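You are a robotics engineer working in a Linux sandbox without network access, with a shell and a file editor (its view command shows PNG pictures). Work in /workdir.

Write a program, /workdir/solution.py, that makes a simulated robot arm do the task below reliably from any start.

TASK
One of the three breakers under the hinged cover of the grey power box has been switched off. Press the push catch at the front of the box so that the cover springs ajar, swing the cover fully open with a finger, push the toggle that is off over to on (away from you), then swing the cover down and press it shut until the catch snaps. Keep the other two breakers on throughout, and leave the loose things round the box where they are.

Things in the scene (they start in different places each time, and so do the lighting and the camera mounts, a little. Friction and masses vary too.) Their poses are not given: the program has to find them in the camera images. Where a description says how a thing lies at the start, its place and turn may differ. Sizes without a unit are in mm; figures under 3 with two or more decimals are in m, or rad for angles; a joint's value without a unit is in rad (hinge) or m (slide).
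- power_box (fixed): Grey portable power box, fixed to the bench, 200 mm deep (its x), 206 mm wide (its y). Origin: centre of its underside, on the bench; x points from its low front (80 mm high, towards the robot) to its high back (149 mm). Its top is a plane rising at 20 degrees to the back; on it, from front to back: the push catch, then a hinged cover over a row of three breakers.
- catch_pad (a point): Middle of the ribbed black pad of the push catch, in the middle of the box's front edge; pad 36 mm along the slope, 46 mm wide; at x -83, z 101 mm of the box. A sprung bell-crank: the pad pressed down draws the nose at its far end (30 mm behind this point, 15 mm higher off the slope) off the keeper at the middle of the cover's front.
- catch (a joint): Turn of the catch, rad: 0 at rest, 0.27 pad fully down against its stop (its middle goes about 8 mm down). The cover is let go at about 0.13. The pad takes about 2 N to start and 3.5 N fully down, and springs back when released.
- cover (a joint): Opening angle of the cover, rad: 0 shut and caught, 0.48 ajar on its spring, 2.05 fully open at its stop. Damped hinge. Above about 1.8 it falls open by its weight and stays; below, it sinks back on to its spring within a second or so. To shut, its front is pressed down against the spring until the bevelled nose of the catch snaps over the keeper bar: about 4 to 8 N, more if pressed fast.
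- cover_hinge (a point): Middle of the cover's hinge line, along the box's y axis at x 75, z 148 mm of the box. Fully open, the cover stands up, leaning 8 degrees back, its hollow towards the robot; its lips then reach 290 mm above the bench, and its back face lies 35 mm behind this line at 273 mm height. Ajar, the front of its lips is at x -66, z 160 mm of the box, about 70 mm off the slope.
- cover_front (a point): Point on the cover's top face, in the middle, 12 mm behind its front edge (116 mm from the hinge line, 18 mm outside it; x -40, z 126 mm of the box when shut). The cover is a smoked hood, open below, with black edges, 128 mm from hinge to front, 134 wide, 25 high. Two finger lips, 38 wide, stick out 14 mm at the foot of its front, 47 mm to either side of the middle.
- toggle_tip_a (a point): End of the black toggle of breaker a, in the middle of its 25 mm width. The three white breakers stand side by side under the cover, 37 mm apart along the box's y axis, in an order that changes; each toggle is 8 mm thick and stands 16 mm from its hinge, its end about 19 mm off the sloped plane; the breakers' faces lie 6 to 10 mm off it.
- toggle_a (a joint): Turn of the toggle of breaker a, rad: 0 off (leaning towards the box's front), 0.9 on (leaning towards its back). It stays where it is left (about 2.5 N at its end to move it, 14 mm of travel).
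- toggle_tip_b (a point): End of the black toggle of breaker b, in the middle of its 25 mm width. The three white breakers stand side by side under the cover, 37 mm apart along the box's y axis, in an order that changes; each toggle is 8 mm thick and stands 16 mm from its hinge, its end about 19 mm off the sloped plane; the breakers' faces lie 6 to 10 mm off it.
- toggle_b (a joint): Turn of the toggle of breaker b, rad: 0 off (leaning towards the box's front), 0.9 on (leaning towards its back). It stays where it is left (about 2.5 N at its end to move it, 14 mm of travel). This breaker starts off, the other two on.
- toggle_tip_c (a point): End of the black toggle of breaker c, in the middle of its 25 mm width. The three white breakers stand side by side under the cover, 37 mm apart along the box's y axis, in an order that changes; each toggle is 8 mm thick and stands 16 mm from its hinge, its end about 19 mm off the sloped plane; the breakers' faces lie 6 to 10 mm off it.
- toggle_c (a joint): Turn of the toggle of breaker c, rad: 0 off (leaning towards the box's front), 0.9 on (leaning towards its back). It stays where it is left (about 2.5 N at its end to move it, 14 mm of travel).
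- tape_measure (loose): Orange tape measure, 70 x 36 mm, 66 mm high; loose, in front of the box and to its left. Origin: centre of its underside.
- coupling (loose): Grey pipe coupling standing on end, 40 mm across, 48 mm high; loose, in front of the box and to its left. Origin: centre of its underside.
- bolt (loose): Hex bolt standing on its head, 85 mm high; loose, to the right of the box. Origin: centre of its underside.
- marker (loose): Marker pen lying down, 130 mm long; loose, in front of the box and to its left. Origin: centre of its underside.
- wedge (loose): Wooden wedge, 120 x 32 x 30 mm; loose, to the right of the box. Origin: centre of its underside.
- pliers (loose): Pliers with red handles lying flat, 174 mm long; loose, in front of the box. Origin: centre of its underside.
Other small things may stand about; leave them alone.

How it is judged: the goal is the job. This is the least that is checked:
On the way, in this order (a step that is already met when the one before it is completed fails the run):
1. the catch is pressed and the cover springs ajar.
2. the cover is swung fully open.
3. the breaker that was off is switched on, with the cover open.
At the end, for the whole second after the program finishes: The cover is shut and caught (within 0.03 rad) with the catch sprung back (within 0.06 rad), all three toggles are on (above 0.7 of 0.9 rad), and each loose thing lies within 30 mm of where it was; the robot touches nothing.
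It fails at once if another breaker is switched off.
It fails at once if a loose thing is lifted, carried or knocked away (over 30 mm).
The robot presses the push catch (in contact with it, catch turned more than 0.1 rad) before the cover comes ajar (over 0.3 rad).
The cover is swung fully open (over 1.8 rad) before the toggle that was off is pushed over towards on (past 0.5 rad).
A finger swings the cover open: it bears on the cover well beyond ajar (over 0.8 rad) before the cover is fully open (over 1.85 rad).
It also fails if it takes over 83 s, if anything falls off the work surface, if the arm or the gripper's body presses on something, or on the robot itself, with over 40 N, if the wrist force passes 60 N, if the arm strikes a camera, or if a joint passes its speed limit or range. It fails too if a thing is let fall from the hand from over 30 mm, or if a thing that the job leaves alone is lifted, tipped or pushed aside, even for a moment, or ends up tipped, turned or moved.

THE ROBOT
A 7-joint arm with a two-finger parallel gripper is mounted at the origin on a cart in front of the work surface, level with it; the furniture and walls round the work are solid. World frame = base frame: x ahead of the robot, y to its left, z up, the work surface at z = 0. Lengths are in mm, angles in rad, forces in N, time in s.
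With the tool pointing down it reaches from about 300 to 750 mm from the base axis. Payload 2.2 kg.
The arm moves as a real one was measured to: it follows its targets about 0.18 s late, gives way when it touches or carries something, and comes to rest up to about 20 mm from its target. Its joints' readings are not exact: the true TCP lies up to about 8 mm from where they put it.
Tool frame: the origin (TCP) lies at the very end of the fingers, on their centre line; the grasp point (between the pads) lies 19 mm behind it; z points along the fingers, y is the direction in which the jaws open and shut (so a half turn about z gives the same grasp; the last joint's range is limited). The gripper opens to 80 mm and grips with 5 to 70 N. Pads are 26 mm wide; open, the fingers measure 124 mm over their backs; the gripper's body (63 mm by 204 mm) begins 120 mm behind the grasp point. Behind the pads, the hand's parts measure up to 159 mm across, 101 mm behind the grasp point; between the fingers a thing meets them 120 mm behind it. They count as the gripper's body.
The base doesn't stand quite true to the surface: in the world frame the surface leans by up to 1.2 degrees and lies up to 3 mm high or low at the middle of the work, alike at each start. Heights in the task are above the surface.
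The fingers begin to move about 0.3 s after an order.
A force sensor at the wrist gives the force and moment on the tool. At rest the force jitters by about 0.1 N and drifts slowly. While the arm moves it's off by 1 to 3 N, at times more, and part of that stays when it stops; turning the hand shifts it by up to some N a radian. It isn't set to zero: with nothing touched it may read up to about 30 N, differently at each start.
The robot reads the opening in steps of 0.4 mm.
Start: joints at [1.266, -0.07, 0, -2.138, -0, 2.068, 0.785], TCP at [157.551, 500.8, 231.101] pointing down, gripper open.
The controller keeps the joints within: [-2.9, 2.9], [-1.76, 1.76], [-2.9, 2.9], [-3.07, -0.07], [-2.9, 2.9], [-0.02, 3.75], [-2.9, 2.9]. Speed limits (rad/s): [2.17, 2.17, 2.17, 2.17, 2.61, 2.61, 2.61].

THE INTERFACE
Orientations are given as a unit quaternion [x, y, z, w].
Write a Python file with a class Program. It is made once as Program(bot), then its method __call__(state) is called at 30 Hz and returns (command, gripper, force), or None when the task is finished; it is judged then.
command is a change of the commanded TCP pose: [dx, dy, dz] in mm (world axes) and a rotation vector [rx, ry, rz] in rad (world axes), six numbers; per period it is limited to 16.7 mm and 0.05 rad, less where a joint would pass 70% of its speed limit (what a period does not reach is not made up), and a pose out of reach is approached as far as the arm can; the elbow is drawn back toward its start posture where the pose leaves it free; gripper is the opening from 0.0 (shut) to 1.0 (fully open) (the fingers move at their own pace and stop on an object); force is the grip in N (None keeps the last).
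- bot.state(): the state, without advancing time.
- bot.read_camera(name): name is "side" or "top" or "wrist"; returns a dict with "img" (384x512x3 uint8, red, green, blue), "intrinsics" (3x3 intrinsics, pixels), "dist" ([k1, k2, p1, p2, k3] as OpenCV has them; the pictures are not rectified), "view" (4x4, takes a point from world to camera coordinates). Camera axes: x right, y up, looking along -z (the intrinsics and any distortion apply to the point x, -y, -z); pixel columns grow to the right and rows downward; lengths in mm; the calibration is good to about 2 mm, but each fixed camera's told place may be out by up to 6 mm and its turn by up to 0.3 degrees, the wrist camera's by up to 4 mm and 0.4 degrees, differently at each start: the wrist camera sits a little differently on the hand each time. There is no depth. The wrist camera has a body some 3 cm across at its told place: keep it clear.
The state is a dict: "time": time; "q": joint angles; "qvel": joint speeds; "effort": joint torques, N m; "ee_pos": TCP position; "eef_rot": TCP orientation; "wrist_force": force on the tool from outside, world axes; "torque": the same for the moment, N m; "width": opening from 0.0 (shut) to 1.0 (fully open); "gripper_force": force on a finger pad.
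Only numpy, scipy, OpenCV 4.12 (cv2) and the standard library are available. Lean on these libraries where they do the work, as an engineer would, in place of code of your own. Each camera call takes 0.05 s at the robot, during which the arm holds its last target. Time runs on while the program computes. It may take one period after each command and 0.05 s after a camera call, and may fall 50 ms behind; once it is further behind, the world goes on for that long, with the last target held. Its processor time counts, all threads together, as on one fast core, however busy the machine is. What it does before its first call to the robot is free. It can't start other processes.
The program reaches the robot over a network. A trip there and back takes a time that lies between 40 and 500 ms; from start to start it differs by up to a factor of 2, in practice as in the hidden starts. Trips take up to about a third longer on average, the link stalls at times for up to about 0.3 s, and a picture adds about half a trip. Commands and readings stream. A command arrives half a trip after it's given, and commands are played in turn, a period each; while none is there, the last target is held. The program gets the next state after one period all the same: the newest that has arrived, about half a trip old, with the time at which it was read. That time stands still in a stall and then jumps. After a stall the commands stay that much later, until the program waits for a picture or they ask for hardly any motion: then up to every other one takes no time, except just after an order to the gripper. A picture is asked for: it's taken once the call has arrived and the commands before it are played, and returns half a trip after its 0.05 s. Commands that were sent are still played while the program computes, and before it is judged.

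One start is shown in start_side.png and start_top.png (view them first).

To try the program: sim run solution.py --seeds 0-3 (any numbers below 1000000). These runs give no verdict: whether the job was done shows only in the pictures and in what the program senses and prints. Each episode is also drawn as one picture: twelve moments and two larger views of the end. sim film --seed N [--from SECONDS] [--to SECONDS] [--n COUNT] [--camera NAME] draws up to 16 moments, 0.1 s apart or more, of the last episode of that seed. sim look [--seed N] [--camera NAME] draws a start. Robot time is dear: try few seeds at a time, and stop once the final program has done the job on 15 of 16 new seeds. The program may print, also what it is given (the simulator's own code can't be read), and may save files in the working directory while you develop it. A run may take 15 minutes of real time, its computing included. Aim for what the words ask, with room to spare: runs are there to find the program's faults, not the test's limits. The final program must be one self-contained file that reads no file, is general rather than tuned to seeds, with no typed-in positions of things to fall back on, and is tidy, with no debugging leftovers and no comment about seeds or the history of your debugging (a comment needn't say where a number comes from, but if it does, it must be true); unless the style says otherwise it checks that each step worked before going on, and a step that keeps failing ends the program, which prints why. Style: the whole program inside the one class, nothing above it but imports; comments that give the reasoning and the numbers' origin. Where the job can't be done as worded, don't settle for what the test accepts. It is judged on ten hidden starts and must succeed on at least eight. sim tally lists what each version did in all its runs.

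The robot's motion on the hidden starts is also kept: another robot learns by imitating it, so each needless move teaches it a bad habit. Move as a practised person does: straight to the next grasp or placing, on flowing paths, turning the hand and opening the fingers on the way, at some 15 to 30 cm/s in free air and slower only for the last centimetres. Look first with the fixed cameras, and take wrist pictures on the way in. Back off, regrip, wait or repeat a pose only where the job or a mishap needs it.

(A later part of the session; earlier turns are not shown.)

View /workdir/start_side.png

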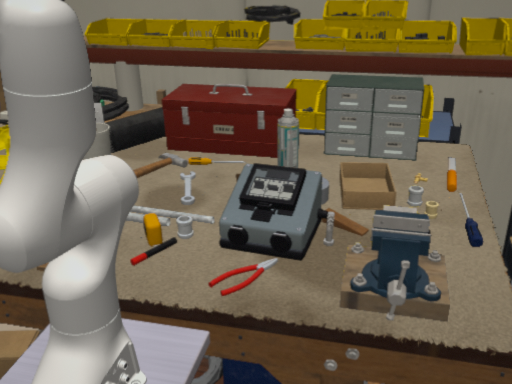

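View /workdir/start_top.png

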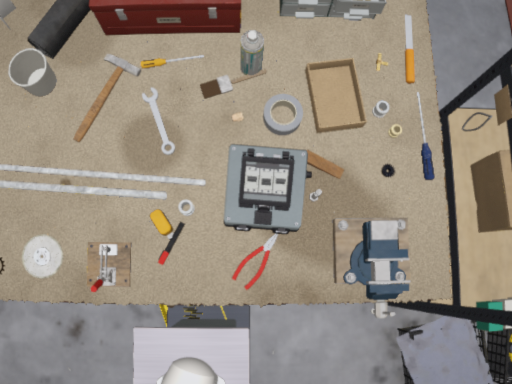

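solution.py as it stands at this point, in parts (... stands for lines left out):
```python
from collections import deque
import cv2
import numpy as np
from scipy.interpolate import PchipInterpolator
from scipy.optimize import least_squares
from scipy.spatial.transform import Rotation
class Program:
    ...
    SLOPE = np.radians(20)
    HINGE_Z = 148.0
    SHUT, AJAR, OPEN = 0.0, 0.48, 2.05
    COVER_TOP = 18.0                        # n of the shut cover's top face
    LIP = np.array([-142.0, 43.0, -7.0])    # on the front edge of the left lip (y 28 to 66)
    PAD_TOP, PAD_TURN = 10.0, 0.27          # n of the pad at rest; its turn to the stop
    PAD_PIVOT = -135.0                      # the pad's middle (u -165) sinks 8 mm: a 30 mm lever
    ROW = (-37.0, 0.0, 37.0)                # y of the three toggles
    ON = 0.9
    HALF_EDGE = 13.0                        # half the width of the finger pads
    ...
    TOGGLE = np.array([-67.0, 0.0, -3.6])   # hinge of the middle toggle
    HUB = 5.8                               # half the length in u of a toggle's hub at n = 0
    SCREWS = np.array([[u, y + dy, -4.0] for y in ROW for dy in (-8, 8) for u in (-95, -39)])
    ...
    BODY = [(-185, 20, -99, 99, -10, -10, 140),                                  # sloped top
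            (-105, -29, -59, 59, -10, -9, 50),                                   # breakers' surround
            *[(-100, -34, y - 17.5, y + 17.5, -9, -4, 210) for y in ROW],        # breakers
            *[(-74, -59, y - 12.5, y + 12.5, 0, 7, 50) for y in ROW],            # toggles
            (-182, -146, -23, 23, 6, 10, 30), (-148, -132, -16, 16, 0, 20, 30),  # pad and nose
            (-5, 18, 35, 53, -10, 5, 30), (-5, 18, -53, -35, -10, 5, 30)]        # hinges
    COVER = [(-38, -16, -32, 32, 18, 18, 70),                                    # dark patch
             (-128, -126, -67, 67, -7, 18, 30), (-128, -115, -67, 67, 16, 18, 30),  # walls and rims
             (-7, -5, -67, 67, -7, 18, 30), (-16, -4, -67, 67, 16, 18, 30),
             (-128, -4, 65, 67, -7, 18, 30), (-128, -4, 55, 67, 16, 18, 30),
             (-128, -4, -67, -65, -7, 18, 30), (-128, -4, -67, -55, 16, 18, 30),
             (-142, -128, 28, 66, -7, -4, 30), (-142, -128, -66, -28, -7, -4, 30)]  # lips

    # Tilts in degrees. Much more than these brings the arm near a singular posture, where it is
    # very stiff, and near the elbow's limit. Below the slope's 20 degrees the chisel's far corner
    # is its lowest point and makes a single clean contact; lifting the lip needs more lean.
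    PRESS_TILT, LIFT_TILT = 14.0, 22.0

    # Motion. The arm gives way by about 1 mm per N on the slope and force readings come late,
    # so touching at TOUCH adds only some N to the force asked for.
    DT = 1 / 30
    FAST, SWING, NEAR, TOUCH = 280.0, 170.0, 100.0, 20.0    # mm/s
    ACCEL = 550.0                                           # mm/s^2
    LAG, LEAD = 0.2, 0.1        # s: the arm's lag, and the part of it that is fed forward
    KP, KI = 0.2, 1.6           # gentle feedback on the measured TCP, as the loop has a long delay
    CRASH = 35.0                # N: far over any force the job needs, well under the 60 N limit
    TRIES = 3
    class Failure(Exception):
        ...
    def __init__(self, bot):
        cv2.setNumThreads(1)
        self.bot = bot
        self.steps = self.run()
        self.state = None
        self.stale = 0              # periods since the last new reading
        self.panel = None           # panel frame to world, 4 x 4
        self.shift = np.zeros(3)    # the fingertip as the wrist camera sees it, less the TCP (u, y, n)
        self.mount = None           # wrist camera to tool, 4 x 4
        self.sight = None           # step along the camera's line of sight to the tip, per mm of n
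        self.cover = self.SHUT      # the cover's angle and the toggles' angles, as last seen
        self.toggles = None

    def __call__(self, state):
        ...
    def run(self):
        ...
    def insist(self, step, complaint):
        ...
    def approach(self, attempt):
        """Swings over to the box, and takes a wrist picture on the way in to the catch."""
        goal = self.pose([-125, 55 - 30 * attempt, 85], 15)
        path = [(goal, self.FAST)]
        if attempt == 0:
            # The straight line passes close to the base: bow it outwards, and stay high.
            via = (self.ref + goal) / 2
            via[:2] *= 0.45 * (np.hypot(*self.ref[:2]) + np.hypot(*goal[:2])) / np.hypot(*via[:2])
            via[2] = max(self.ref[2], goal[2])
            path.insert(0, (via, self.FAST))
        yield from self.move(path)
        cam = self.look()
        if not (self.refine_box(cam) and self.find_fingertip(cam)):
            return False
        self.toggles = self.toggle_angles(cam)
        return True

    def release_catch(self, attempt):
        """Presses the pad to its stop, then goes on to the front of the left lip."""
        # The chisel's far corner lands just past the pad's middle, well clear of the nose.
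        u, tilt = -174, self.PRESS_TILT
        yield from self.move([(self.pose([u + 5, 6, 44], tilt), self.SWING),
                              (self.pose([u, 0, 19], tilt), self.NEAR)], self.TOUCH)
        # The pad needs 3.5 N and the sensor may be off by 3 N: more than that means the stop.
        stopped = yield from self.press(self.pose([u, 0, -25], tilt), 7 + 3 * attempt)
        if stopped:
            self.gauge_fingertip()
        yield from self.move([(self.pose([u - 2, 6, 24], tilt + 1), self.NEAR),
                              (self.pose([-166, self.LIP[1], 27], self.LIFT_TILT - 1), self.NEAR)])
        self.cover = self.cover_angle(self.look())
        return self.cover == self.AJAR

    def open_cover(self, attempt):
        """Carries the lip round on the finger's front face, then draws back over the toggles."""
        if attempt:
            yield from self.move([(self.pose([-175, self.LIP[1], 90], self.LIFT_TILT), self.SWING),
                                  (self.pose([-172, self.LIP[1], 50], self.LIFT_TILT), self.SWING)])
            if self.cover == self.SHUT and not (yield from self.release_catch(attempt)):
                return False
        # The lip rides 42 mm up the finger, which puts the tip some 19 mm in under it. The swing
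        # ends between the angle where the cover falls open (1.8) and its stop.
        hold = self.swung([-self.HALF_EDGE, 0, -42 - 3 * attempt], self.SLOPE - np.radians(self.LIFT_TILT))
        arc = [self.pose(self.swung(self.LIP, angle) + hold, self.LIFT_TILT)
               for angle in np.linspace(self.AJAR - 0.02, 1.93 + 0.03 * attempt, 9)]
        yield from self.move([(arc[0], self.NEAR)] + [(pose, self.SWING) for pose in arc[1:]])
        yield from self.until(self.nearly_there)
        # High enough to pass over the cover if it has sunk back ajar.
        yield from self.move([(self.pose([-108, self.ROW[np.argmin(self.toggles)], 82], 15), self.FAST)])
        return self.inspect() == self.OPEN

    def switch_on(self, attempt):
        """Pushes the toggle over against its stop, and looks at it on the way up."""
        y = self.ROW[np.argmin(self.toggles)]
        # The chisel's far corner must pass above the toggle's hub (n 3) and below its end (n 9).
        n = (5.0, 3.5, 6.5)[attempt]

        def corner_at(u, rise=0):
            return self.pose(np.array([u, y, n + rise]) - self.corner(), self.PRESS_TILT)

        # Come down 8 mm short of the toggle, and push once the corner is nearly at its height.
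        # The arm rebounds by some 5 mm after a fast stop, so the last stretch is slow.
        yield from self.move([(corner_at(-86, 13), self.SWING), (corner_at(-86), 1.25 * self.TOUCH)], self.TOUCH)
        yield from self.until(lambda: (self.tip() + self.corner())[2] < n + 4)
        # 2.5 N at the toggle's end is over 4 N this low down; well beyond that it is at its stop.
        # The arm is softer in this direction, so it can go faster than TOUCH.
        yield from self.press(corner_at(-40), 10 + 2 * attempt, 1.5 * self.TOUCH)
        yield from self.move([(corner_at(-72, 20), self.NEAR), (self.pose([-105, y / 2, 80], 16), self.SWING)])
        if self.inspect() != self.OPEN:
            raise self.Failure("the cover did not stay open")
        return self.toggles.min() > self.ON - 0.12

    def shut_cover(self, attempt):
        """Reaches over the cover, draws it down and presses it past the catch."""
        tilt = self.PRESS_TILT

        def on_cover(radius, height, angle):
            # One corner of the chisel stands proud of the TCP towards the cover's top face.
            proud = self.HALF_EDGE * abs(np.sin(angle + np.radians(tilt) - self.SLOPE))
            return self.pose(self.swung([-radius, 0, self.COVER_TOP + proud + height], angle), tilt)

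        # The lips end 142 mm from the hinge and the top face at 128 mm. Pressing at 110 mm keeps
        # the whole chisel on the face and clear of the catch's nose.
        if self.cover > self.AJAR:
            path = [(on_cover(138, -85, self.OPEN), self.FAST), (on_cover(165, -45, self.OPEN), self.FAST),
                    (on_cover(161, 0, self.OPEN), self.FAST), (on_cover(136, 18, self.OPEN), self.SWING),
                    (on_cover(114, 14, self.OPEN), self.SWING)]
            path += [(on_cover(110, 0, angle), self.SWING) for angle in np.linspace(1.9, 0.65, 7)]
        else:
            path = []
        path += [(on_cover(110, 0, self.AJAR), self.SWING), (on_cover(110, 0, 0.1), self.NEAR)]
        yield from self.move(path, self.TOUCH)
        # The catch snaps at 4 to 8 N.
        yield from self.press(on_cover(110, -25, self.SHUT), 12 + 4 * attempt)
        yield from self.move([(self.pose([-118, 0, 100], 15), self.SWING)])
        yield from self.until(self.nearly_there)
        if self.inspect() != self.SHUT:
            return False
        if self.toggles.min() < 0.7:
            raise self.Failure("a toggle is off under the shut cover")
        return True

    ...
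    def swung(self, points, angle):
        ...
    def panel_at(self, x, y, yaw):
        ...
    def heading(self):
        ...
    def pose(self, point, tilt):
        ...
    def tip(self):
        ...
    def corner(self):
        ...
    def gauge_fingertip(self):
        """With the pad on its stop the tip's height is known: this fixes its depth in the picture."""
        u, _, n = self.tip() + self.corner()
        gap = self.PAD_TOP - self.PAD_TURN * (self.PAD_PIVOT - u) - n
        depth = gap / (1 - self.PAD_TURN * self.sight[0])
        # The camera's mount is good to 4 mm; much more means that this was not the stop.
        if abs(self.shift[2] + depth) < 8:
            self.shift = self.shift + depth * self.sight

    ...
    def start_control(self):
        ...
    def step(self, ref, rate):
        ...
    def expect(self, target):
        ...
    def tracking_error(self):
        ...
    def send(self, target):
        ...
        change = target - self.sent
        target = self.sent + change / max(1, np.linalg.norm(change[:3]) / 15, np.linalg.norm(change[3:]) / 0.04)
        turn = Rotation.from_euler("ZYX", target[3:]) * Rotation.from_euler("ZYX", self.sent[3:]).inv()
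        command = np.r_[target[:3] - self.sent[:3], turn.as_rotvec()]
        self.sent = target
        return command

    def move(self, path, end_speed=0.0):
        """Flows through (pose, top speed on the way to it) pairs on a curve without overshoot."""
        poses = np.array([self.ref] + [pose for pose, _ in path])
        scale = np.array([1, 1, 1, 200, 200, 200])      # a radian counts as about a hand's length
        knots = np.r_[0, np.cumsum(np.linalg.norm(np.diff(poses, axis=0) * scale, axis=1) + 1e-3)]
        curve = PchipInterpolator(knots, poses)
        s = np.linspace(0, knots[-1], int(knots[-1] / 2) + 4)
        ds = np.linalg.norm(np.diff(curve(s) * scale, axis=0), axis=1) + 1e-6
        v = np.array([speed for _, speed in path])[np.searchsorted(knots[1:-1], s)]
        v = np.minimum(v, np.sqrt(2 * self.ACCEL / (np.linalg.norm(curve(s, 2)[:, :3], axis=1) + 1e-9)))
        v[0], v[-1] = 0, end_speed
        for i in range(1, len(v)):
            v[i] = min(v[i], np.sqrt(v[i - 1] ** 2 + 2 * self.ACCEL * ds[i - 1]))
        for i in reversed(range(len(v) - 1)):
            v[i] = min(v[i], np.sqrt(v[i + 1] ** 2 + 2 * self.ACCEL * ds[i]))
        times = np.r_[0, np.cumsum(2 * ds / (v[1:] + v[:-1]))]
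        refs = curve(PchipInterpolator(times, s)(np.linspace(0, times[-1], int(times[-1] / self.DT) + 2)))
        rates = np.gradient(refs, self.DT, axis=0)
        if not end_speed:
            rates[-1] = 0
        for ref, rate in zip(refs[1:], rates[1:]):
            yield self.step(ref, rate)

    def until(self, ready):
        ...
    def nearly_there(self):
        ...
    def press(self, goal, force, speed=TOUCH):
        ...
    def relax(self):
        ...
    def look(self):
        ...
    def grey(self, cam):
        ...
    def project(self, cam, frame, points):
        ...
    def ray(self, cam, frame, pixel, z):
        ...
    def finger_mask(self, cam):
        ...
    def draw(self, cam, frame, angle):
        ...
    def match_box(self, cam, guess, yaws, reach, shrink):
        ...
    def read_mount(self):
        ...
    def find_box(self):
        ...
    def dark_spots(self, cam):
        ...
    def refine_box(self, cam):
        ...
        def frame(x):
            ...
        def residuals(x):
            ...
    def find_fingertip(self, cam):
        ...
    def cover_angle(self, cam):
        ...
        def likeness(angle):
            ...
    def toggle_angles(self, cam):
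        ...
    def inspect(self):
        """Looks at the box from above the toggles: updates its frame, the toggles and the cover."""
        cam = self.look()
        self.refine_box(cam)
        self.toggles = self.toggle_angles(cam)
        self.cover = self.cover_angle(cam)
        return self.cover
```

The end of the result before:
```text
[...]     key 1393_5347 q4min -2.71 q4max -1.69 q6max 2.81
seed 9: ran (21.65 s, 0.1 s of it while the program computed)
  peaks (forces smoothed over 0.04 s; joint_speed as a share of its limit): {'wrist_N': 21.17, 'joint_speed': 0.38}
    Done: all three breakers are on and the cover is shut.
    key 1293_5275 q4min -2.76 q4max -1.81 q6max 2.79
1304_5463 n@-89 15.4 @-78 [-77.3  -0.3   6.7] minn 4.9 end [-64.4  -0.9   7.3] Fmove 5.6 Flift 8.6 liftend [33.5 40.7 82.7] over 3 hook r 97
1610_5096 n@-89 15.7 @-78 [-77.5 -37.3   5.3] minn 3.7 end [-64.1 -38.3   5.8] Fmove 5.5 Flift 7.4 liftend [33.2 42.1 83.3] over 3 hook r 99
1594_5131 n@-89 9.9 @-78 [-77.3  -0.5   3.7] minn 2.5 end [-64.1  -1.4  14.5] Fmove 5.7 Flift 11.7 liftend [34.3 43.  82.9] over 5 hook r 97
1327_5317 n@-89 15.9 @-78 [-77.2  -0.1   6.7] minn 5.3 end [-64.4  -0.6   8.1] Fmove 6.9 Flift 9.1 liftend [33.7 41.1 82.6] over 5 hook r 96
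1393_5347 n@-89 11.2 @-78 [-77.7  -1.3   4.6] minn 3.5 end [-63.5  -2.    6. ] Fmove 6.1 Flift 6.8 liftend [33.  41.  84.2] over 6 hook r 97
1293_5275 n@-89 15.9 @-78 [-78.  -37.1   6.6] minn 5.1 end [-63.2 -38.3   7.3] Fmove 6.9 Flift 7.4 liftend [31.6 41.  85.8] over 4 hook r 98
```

```bash
cd /workdir; python3 - <<'E'
s=open('solution.py').read()
def rep(a,b):
    global s
    assert s.count(a)==1,a
    s=s.replace(a,b)
rep('''        # The chisel's far corner must pass above the toggle's hub (n 3) and below its end (n 9).
        n = (5.0, 3.5, 6.5)[attempt]
''','''        n = self.push_height
''')
rep('''        self.toggles = None
''','''        self.toggles = None
        self.push_height = 5.0      # n of the chisel's corner: over a toggle's hub (3), under its end (9)
''')
rep('''corner_at(-40), 10 + 2 * attempt, 1.5 * self.TOUCH)
''','''corner_at(-33), 10 + 2 * attempt, 1.5 * self.TOUCH)
        # For a further try: a corner that got past the toggle was too high, a blocked one too low.
        self.push_height += -4 if (self.tip() + self.corner())[0] > self.TOGGLE[0] + 8 else 3
''')
rep('''        # The pad needs 3.5 N and the sensor may be off by 3 N: more than that means the stop.''','''        # Pressed there the pad takes up to 5.5 N, and the sensor may be off by 3 N: more means the stop.''')
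rep("7 + 3 * attempt","8.5 + 3 * attempt")
rep("abs(self.shift[2] + depth) < 8","abs(self.shift[2] + depth) < 10")
rep('''        self.refine_box(cam)
        self.toggles = self.toggle_angles(cam)
''','''        if self.refine_box(cam):
            self.toggles = self.toggle_angles(cam)
''')
rep('''    # Motion. The arm gives way by about 1 mm per N on the slope and force readings come late,
    # so touching at TOUCH adds only some N to the force asked for.''','''    # Motion. Force readings come late, so meeting a hard stop at the speed TOUCH adds about
    # 10 N to the force asked for.''')
rep('''        if self.cover > self.AJAR:
            path = [(on_cover(138, -85, self.OPEN), self.FAST), (on_cover(165, -45, self.OPEN), self.FAST),
                    (on_cover(161, 0, self.OPEN), self.FAST), (on_cover(136, 18, self.OPEN), self.SWING),
                    (on_cover(114, 14, self.OPEN), self.SWING)]
            path += [(on_cover(110, 0, angle), self.SWING) for angle in np.linspace(1.9, 0.65, 7)]
        else:
            path = []
''','''        path = []
        if self.cover > self.AJAR:
            over = (138, -85), (165, -45), (161, 0)
            behind = (136, 18), (114, 14)
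            path += [(on_cover(*place, self.OPEN), self.FAST) for place in over]
            path += [(on_cover(*place, self.OPEN), self.SWING) for place in behind]
            path += [(on_cover(110, 0, angle), self.SWING) for angle in np.linspace(1.9, 0.65, 7)]
''')
rep('''        if attempt:
            yield from self.move([(self.pose([-175''','''        if attempt:     # back round to the front of the lip
            yield from self.move([(self.pose([-175''')
rep('''        hold = self.swung(''','''        lip_to_tip = self.swung(''');rep("angle) + hold,","angle) + lip_to_tip,")
rep('''    def move(self, path, end_speed=0.0):
        """Flows through (pose, top speed on the way to it) pairs on a curve without overshoot."""''','''    def move(self, path, end_speed=0.0):
        """Flows through (pose, top speed on the way to it) pairs on a curve without overshoot,
        slowing for bends and changing speed no faster than ACCEL."""''')
open('solution.py','w').write(s)
f=s
for a,b in[("8.5 + 3 * attempt","8.5 + 3 * attempt if attempt else 1.5"),("self.pose([u, 0, -25], tilt)","self.pose([u, 0, -25 if attempt else 14], tilt)"),("1.93 + 0.03 * attempt","1.93 if attempt else 1.3"),("self.push_height = 5.0","self.push_height = 12.5"),("12 + 4 * attempt","12 if attempt else 2")]:
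    assert a in f;f=f.replace(a,b)
open('dev/fault.py','w').write(f+open('dev/tail.py').read())
E
sim run dev/fault.py --seeds 11 | grep -v refine_box\ True
```

```text
seed 11: ran (34.44 s, 0.12 s of it while the program computed)
  peaks (forces smoothed over 0.04 s; joint_speed as a share of its limit): {'wrist_N': 19.94, 'joint_speed': 0.49}
  printed:
        find_box None  [ 595.67 -257.8   148.     -9.5 ]
        find_fingertip True  [-3.16 -0.49  0.27]
        toggle_angles [ 0.88  0.88 -0.02]  
    5.3 142 press False tip [-174.92    3.63   14.92] F [-0.33  0.84 -0.79]
        cover_angle 0.0  
    Try 1 failed: the cover does not spring ajar
    8.5 231 press True tip [-177.73    2.07    1.77] F [-4.96  1.32 13.27]
        gauge_fingertip None  [-2.26 -0.57  2.05]
        cover_angle 0.48  
        refine_box False  [ 606.38 -263.24  147.15   -9.7 ]
        cover_angle 0.9  
    Try 1 failed: the cover does not stay open
        toggle_angles [ 0.86  0.86 -0.02]  
        cover_angle 2.05  
    19.7 547 press False tip [-48.84  36.92  12.98] F [ 0.48 -0.23  0.13]
        toggle_angles [ 0.88  0.88 -0.04]  
        cover_angle 2.05  
    Try 1 failed: the toggles are not all on
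    23.9 668 press True tip [-74.22  35.89  11.31] F [-13.5   -3.74   6.95]
        toggle_angles [0.88 0.88 0.9 ]  
        cover_angle 2.05  
    29.0 813 press True tip [-110.65    1.07   27.33] F [-0.07  1.67  3.7 ]
        toggle_angles [0.88 0.88 0.92]  
        cover_angle 0.48  
    Try 1 failed: the cover does not catch
    32.0 900 press True tip [-109.14   -2.67   19.09] F [-7.72 -0.67 17.22]
        toggle_angles [0.88 0.86 0.9 ]  
        cover_angle 0.0  
    Done: all three breakers are on and the cover is shut.
    key 1432_5360 q4min -2.82 q4max -1.62 q6max 2.93
seed 11 drawn, picture: /workdir/pics/film_29_11.png
1 run
```

```bash
cd /workdir; sim run solution.py --seeds 100-107 | grep -v printed
```

```text
seed 100: ran (22.13 s, 0.06 s of it while the program computed)
  peaks (forces smoothed over 0.04 s; joint_speed as a share of its limit): {'wrist_N': 20.98, 'joint_speed': 0.43}
    Done: all three breakers are on and the cover is shut.
seed 101: ran (22.39 s, 0.06 s of it while the program computed)
  peaks (forces smoothed over 0.04 s; joint_speed as a share of its limit): {'wrist_N': 19.48, 'joint_speed': 0.43}
    Done: all three breakers are on and the cover is shut.
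seed 102: ran (22.27 s, 0.05 s of it while the program computed)
  peaks (forces smoothed over 0.04 s; joint_speed as a share of its limit): {'wrist_N': 21.48, 'joint_speed': 0.44}
    Done: all three breakers are on and the cover is shut.
seed 103: ran (22.67 s, 0.05 s of it while the program computed)
  peaks (forces smoothed over 0.04 s; joint_speed as a share of its limit): {'wrist_N': 24.67, 'joint_speed': 0.45}
    Done: all three breakers are on and the cover is shut.
seed 104: ran (21.73 s, 0.06 s of it while the program computed)
  peaks (forces smoothed over 0.04 s; joint_speed as a share of its limit): {'wrist_N': 21.55, 'joint_speed': 0.48}
    Done: all three breakers are on and the cover is shut.
seed 105: ran (22.38 s, 0.05 s of it while the program computed)
  peaks (forces smoothed over 0.04 s; joint_speed as a share of its limit): {'wrist_N': 19.97, 'joint_speed': 0.46}
    Done: all three breakers are on and the cover is shut.
seed 106: ran (22.58 s, 0.05 s of it while the program computed)
  peaks (forces smoothed over 0.04 s; joint_speed as a share of its limit): {'wrist_N': 22.15, 'joint_speed': 0.42}
    Done: all three breakers are on and the cover is shut.
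seed 107: ran (21.49 s, 0.05 s of it while the program computed)
  peaks (forces smoothed over 0.04 s; joint_speed as a share of its limit): {'wrist_N': 20.31, 'joint_speed': 0.45}
    Done: all three breakers are on and the cover is shut.
seed 100 drawn, picture: /workdir/pics/film_37_100.png
seed 101 drawn, picture: /workdir/pics/film_37_101.png
seed 102 drawn, picture: /workdir/pics/film_37_102.png
seed 103 drawn, picture: /workdir/pics/film_37_103.png
seed 104 drawn, picture: /workdir/pics/film_37_104.png
seed 105 drawn, picture: /workdir/pics/film_37_105.png
seed 106 drawn, picture: /workdir/pics/film_37_106.png
seed 107 drawn, picture: /workdir/pics/film_37_107.png
8 run
```

```bash
cd /workdir; sim run solution.py --seeds 108-115 | grep -v -e printed -e drawn; sim tally; python3 - <<'E'
import cv2,glob,numpy as np
L=[cv2.resize(cv2.imread(sorted(glob.glob(f'pics/film_*_{k}.png'))[-1])[675:975,90:510],(390,280)) for k in range(100,116)]
cv2.imwrite('pics/a.png',np.vstack([np.hstack(L[i:i+4]) for i in range(0,16,4)]))
E
sim film --seed 110 --from 7.5 --to 19.5 --n 16 --camera side
```

View /workdir/pics/a.png

```text
seed 108: ran (21.58 s, 0.05 s of it while the program computed)
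  peaks (forces smoothed over 0.04 s; joint_speed as a share of its limit): {'wrist_N': 20.19, 'joint_speed': 0.45}
    Done: all three breakers are on and the cover is shut.
seed 109: ran (22.25 s)
  peaks (forces smoothed over 0.04 s; joint_speed as a share of its limit): {'wrist_N': 20.6, 'joint_speed': 0.4}
    Done: all three breakers are on and the cover is shut.
seed 110: ran (22.77 s, 0.05 s of it while the program computed)
  peaks (forces smoothed over 0.04 s; joint_speed as a share of its limit): {'wrist_N': 19.85, 'joint_speed': 0.44}
    Done: all three breakers are on and the cover is shut.
seed 111: ran (21.87 s, 0.06 s of it while the program computed)
  peaks (forces smoothed over 0.04 s; joint_speed as a share of its limit): {'wrist_N': 19.98, 'joint_speed': 0.45}
    Done: all three breakers are on and the cover is shut.
seed 112: ran (22.76 s)
  peaks (forces smoothed over 0.04 s; joint_speed as a share of its limit): {'wrist_N': 20.34, 'joint_speed': 0.45}
    Done: all three breakers are on and the cover is shut.
seed 113: ran (22.4 s, 0.06 s of it while the program computed)
  peaks (forces smoothed over 0.04 s; joint_speed as a share of its limit): {'wrist_N': 19.48, 'joint_speed': 0.47}
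    Done: all three breakers are on and the cover is shut.
seed 114: ran (21.92 s, 0.05 s of it while the program computed)
  peaks (forces smoothed over 0.04 s; joint_speed as a share of its limit): {'wrist_N': 20.66, 'joint_speed': 0.44}
    Done: all three breakers are on and the cover is shut.
seed 115: ran (21.71 s, 0.05 s of it while the program computed)
  peaks (forces smoothed over 0.04 s; joint_speed as a share of its limit): {'wrist_N': 21.04, 'joint_speed': 0.51}
    Done: all three breakers are on and the cover is shut.
8 run
version 1, dev/cap.py: 10 runs, on seeds 0-9; peak wrist force 0 N, highest fall 0 mm, largest shift of a thing to be left alone 0 mm
version 2, dev/ex1.py: 1 runs, on seeds 0; peak wrist force 1 N, highest fall 0 mm, largest shift of a thing to be left alone 0 mm
version 3, dev/logged.py: 1 runs, on seeds 0; peak wrist force 52 N, highest fall 0 mm, largest shift of a thing to be left alone 0 mm
version 4, dev/logged.py: 1 runs, on seeds 0; peak wrist force 14 N, highest fall 0 mm, largest shift of a thing to be left alone 0 mm
version 5, dev/logged.py: 3 runs, on seeds 0-2; peak wrist force 21 N, highest fall 0 mm, largest shift of a thing to be left alone 0 mm
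version 6, dev/logged.py: 5 runs, on seeds 3-7; peak wrist force 22 N, highest fall 0 mm, largest shift of a thing to be left alone 0 mm
version 7, dev/low.py: 1 runs, on seeds 4; peak wrist force 22 N, highest fall 0 mm, largest shift of a thing to be left alone 0 mm
version 8, dev/logged.py: 6 runs, on seeds 4-9; peak wrist force 22 N, highest fall 0 mm, largest shift of a thing to be left alone 0 mm
version 9, dev/fault.py: 1 runs, on seeds 11; peak wrist force 20 N, highest fall 0 mm, largest shift of a thing to be left alone 0 mm
version 10, solution.py as it stands: 16 runs, on seeds 100-115; peak wrist force 25 N, highest fall 0 mm, largest shift of a thing to be left alone 0 mm
picture: /workdir/pics/part_1_110.png
```

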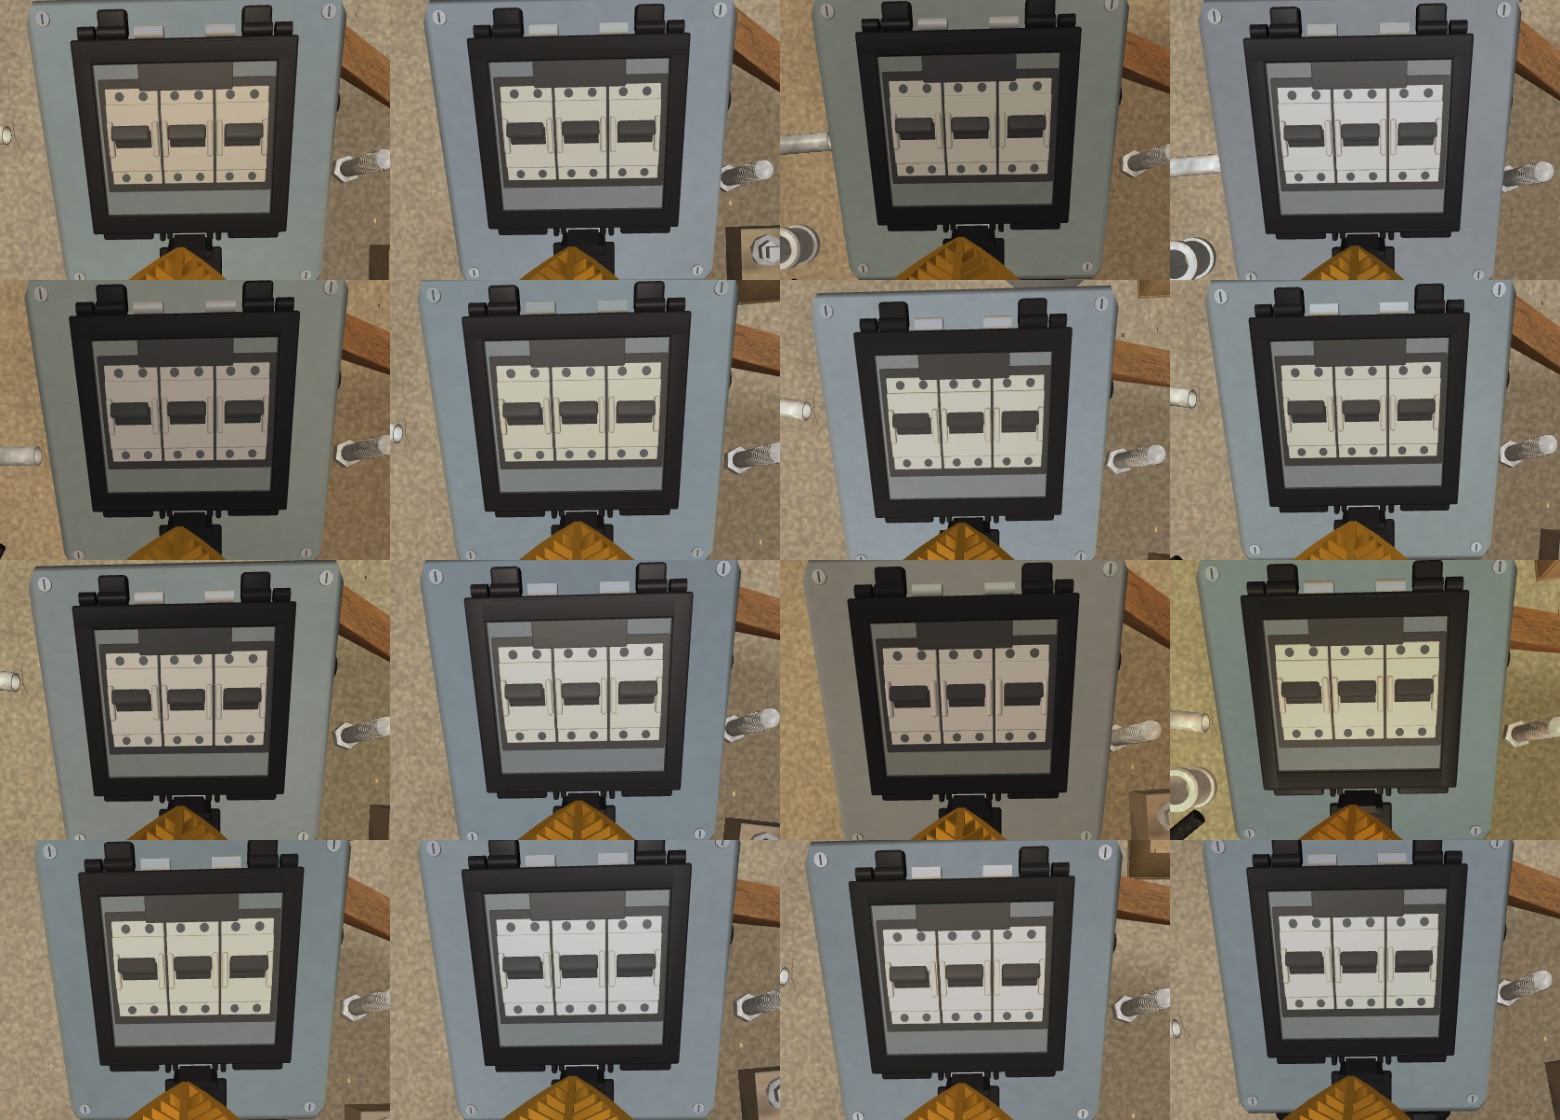

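View /workdir/pics/part_1_110.png

```bash
cd /workdir; sed -n 1,215p solution.py; grep -n -i -e seed -e dbg -e 'open(' solution.py
```

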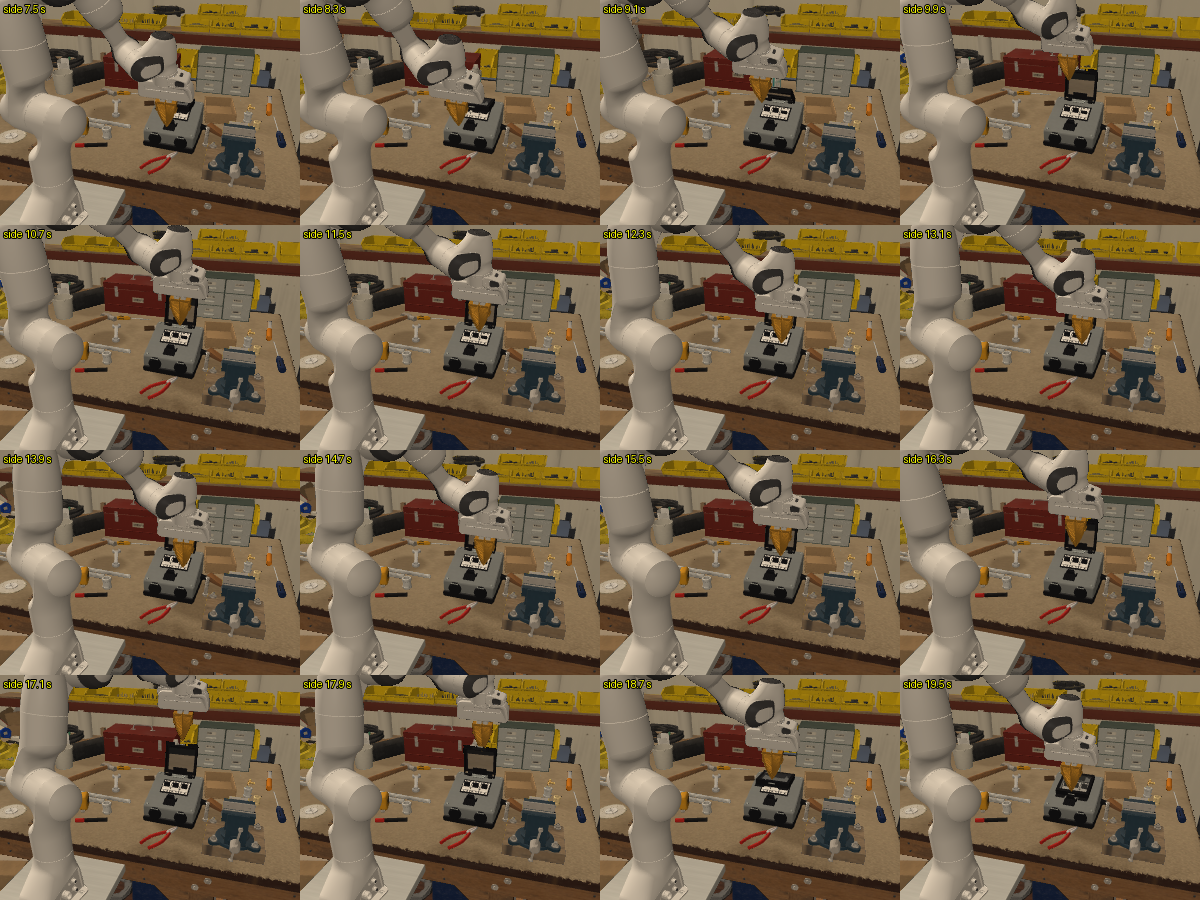

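```text
from collections import deque

import cv2
import numpy as np
from scipy.interpolate import PchipInterpolator
from scipy.optimize import least_squares
from scipy.spatial.transform import Rotation


class Program:
    """Opens the power box, switches on the breaker that is off, and shuts the box again.

    The fingers stay shut and serve as one finger, which ends in a chisel edge 26 mm long. The
    top camera finds the box; wrist pictures then place it relative to the hand and check each
    step. The job is a generator that yields one command per period.

    Places are given in the panel frame (u, y, n), in mm: origin in the middle of the cover's
    hinge line, u up the slope, y to the left, n out of the slope. A hand pose is
    (x, y, z, yaw, pitch, roll) in the world, the angles being zero with the fingers straight
    down and the camera ahead. "Tilt" is how far the fingers point forward of straight down.
    """

    # The box, from the task's description.
    SLOPE = np.radians(20)
    HINGE_Z = 148.0
    SHUT, AJAR, OPEN = 0.0, 0.48, 2.05
    COVER_TOP = 18.0                        # n of the shut cover's top face
    LIP = np.array([-142.0, 43.0, -7.0])    # on the front edge of the left lip (y 28 to 66)
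    PAD_TOP, PAD_TURN = 10.0, 0.27          # n of the pad at rest; its turn to the stop
    PAD_PIVOT = -135.0                      # the pad's middle (u -165) sinks 8 mm: a 30 mm lever
    ROW = (-37.0, 0.0, 37.0)                # y of the three toggles
    ON = 0.9
    HALF_EDGE = 13.0                        # half the width of the finger pads

    # The box, measured in wrist pictures.
    TOGGLE = np.array([-67.0, 0.0, -3.6])   # hinge of the middle toggle
    HUB = 5.8                               # half the length in u of a toggle's hub at n = 0
    SCREWS = np.array([[u, y + dy, -4.0] for y in ROW for dy in (-8, 8) for u in (-95, -39)])

    # Its looks, as blocks (u from, to, y from, to, n from, to, grey) in drawing order.
    BODY = [(-185, 20, -99, 99, -10, -10, 140),                                  # sloped top
            (-105, -29, -59, 59, -10, -9, 50),                                   # breakers' surround
            *[(-100, -34, y - 17.5, y + 17.5, -9, -4, 210) for y in ROW],        # breakers
            *[(-74, -59, y - 12.5, y + 12.5, 0, 7, 50) for y in ROW],            # toggles
            (-182, -146, -23, 23, 6, 10, 30), (-148, -132, -16, 16, 0, 20, 30),  # pad and nose
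            (-5, 18, 35, 53, -10, 5, 30), (-5, 18, -53, -35, -10, 5, 30)]        # hinges
    COVER = [(-38, -16, -32, 32, 18, 18, 70),                                    # dark patch
             (-128, -126, -67, 67, -7, 18, 30), (-128, -115, -67, 67, 16, 18, 30),  # walls and rims
             (-7, -5, -67, 67, -7, 18, 30), (-16, -4, -67, 67, 16, 18, 30),
             (-128, -4, 65, 67, -7, 18, 30), (-128, -4, 55, 67, 16, 18, 30),
             (-128, -4, -67, -65, -7, 18, 30), (-128, -4, -67, -55, 16, 18, 30),
             (-142, -128, 28, 66, -7, -4, 30), (-142, -128, -66, -28, -7, -4, 30)]  # lips

    # Tilts in degrees. Much more than these brings the arm near a singular posture, where it is
    # very stiff, and near the elbow's limit. Below the slope's 20 degrees the chisel's far corner
    # is its lowest point and makes a single clean contact; lifting the lip needs more lean.
    PRESS_TILT, LIFT_TILT = 14.0, 22.0

    # Motion. Force readings come late, so meeting a hard stop at the speed TOUCH adds about
    # 10 N to the force asked for.
    DT = 1 / 30
    FAST, SWING, NEAR, TOUCH = 280.0, 170.0, 100.0, 20.0    # mm/s
    ACCEL = 550.0                                           # mm/s^2
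    LAG, LEAD = 0.2, 0.1        # s: the arm's lag, and the part of it that is fed forward
    KP, KI = 0.2, 1.6           # gentle feedback on the measured TCP, as the loop has a long delay
    CRASH = 35.0                # N: far over any force the job needs, well under the 60 N limit
    TRIES = 3

    class Failure(Exception):
        """The job cannot go on; the message says why."""

    def __init__(self, bot):
        cv2.setNumThreads(1)
        self.bot = bot
        self.steps = self.run()
        self.state = None
        self.stale = 0              # periods since the last new reading
        self.panel = None           # panel frame to world, 4 x 4
        self.shift = np.zeros(3)    # the fingertip as the wrist camera sees it, less the TCP (u, y, n)
        self.mount = None           # wrist camera to tool, 4 x 4
        self.sight = None           # step along the camera's line of sight to the tip, per mm of n
        self.cover = self.SHUT      # the cover's angle and the toggles' angles, as last seen
        self.toggles = None
        self.push_height = 5.0      # n of the chisel's corner: over a toggle's hub (3), under its end (9)

    def __call__(self, state):
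        self.stale = self.stale + 1 if self.state and state["time"] <= self.state["time"] else 0
        self.state = state
        command = next(self.steps, None)
        return None if command is None else (command, 0.0, 30.0)

    # ------------------------------------------------------------------ the job

    def run(self):
        self.start_control()
        try:
            self.read_mount()
            self.find_box()
            yield from self.insist(self.approach, "the wrist camera does not find the breakers")
            yield from self.insist(self.release_catch, "the cover does not spring ajar")
            yield from self.insist(self.open_cover, "the cover does not stay open")
            yield from self.insist(self.switch_on, "the toggles are not all on")
            yield from self.insist(self.shut_cover, "the cover does not catch")
            print("Done: all three breakers are on and the cover is shut.")
        except self.Failure as why:
            print("Stopped:", why)
            yield from self.relax()

    def insist(self, step, complaint):
        """Runs a step until it reports that it worked."""
        for attempt in range(self.TRIES):
            if (yield from step(attempt)):
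                return
            print("Try", attempt + 1, "failed:", complaint)
        raise self.Failure(complaint)

    def approach(self, attempt):
        """Swings over to the box, and takes a wrist picture on the way in to the catch."""
        goal = self.pose([-125, 55 - 30 * attempt, 85], 15)
        path = [(goal, self.FAST)]
        if attempt == 0:
            # The straight line passes close to the base: bow it outwards, and stay high.
            via = (self.ref + goal) / 2
            via[:2] *= 0.45 * (np.hypot(*self.ref[:2]) + np.hypot(*goal[:2])) / np.hypot(*via[:2])
            via[2] = max(self.ref[2], goal[2])
            path.insert(0, (via, self.FAST))
        yield from self.move(path)
        cam = self.look()
        if not (self.refine_box(cam) and self.find_fingertip(cam)):
            return False
        self.toggles = self.toggle_angles(cam)
        return True

    def release_catch(self, attempt):
        """Presses the pad to its stop, then goes on to the front of the left lip."""
        # The chisel's far corner lands just past the pad's middle, well clear of the nose.
        u, tilt = -174, self.PRESS_TILT
        yield from self.move([(self.pose([u + 5, 6, 44], tilt), self.SWING),
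                              (self.pose([u, 0, 19], tilt), self.NEAR)], self.TOUCH)
        # Pressed there the pad takes up to 5.5 N, and the sensor may be off by 3 N: more means the stop.
        stopped = yield from self.press(self.pose([u, 0, -25], tilt), 8.5 + 3 * attempt)
        if stopped:
            self.gauge_fingertip()
        yield from self.move([(self.pose([u - 2, 6, 24], tilt + 1), self.NEAR),
                              (self.pose([-166, self.LIP[1], 27], self.LIFT_TILT - 1), self.NEAR)])
        self.cover = self.cover_angle(self.look())
        return self.cover == self.AJAR

    def open_cover(self, attempt):
        """Carries the lip round on the finger's front face, then draws back over the toggles."""
        if attempt:     # back round to the front of the lip
            yield from self.move([(self.pose([-175, self.LIP[1], 90], self.LIFT_TILT), self.SWING),
                                  (self.pose([-172, self.LIP[1], 50], self.LIFT_TILT), self.SWING)])
            if self.cover == self.SHUT and not (yield from self.release_catch(attempt)):
                return False
        # The lip rides 42 mm up the finger, which puts the tip some 19 mm in under it. The swing
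        # ends between the angle where the cover falls open (1.8) and its stop.
        lip_to_tip = self.swung([-self.HALF_EDGE, 0, -42 - 3 * attempt], self.SLOPE - np.radians(self.LIFT_TILT))
        arc = [self.pose(self.swung(self.LIP, angle) + lip_to_tip, self.LIFT_TILT)
               for angle in np.linspace(self.AJAR - 0.02, 1.93 + 0.03 * attempt, 9)]
        yield from self.move([(arc[0], self.NEAR)] + [(pose, self.SWING) for pose in arc[1:]])
        yield from self.until(self.nearly_there)
        # High enough to pass over the cover if it has sunk back ajar.
        yield from self.move([(self.pose([-108, self.ROW[np.argmin(self.toggles)], 82], 15), self.FAST)])
        return self.inspect() == self.OPEN

    def switch_on(self, attempt):
        """Pushes the toggle over against its stop, and looks at it on the way up."""
        y = self.ROW[np.argmin(self.toggles)]
        n = self.push_height

        def corner_at(u, rise=0):
            return self.pose(np.array([u, y, n + rise]) - self.corner(), self.PRESS_TILT)

        # Come down 8 mm short of the toggle, and push once the corner is nearly at its height.
        # The arm rebounds by some 5 mm after a fast stop, so the last stretch is slow.
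        yield from self.move([(corner_at(-86, 13), self.SWING), (corner_at(-86), 1.25 * self.TOUCH)], self.TOUCH)
        yield from self.until(lambda: (self.tip() + self.corner())[2] < n + 4)
        # 2.5 N at the toggle's end is over 4 N this low down; well beyond that it is at its stop.
        # The arm is softer in this direction, so it can go faster than TOUCH.
        yield from self.press(corner_at(-33), 10 + 2 * attempt, 1.5 * self.TOUCH)
        # For a further try: a corner that got past the toggle was too high, a blocked one too low.
        self.push_height += -4 if (self.tip() + self.corner())[0] > self.TOGGLE[0] + 8 else 3
        yield from self.move([(corner_at(-72, 20), self.NEAR), (self.pose([-105, y / 2, 80], 16), self.SWING)])
        if self.inspect() != self.OPEN:
            raise self.Failure("the cover did not stay open")
        return self.toggles.min() > self.ON - 0.12

    def shut_cover(self, attempt):
        """Reaches over the cover, draws it down and presses it past the catch."""
        tilt = self.PRESS_TILT

        def on_cover(radius, height, angle):
            # One corner of the chisel stands proud of the TCP towards the cover's top face.
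            proud = self.HALF_EDGE * abs(np.sin(angle + np.radians(tilt) - self.SLOPE))
            return self.pose(self.swung([-radius, 0, self.COVER_TOP + proud + height], angle), tilt)

        # The lips end 142 mm from the hinge and the top face at 128 mm. Pressing at 110 mm keeps
        # the whole chisel on the face and clear of the catch's nose.
        path = []
        if self.cover > self.AJAR:
            over = (138, -85), (165, -45), (161, 0)
            behind = (136, 18), (114, 14)
            path += [(on_cover(*place, self.OPEN), self.FAST) for place in over]
            path += [(on_cover(*place, self.OPEN), self.SWING) for place in behind]
            path += [(on_cover(110, 0, angle), self.SWING) for angle in np.linspace(1.9, 0.65, 7)]
        path += [(on_cover(110, 0, self.AJAR), self.SWING), (on_cover(110, 0, 0.1), self.NEAR)]
        yield from self.move(path, self.TOUCH)
        # The catch snaps at 4 to 8 N.
        yield from self.press(on_cover(110, -25, self.SHUT), 12 + 4 * attempt)
        yield from self.move([(self.pose([-118, 0, 100], 15), self.SWING)])
        yield from self.until(self.nearly_there)
        if self.inspect() != self.SHUT:
            return False
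        if self.toggles.min() < 0.7:
```

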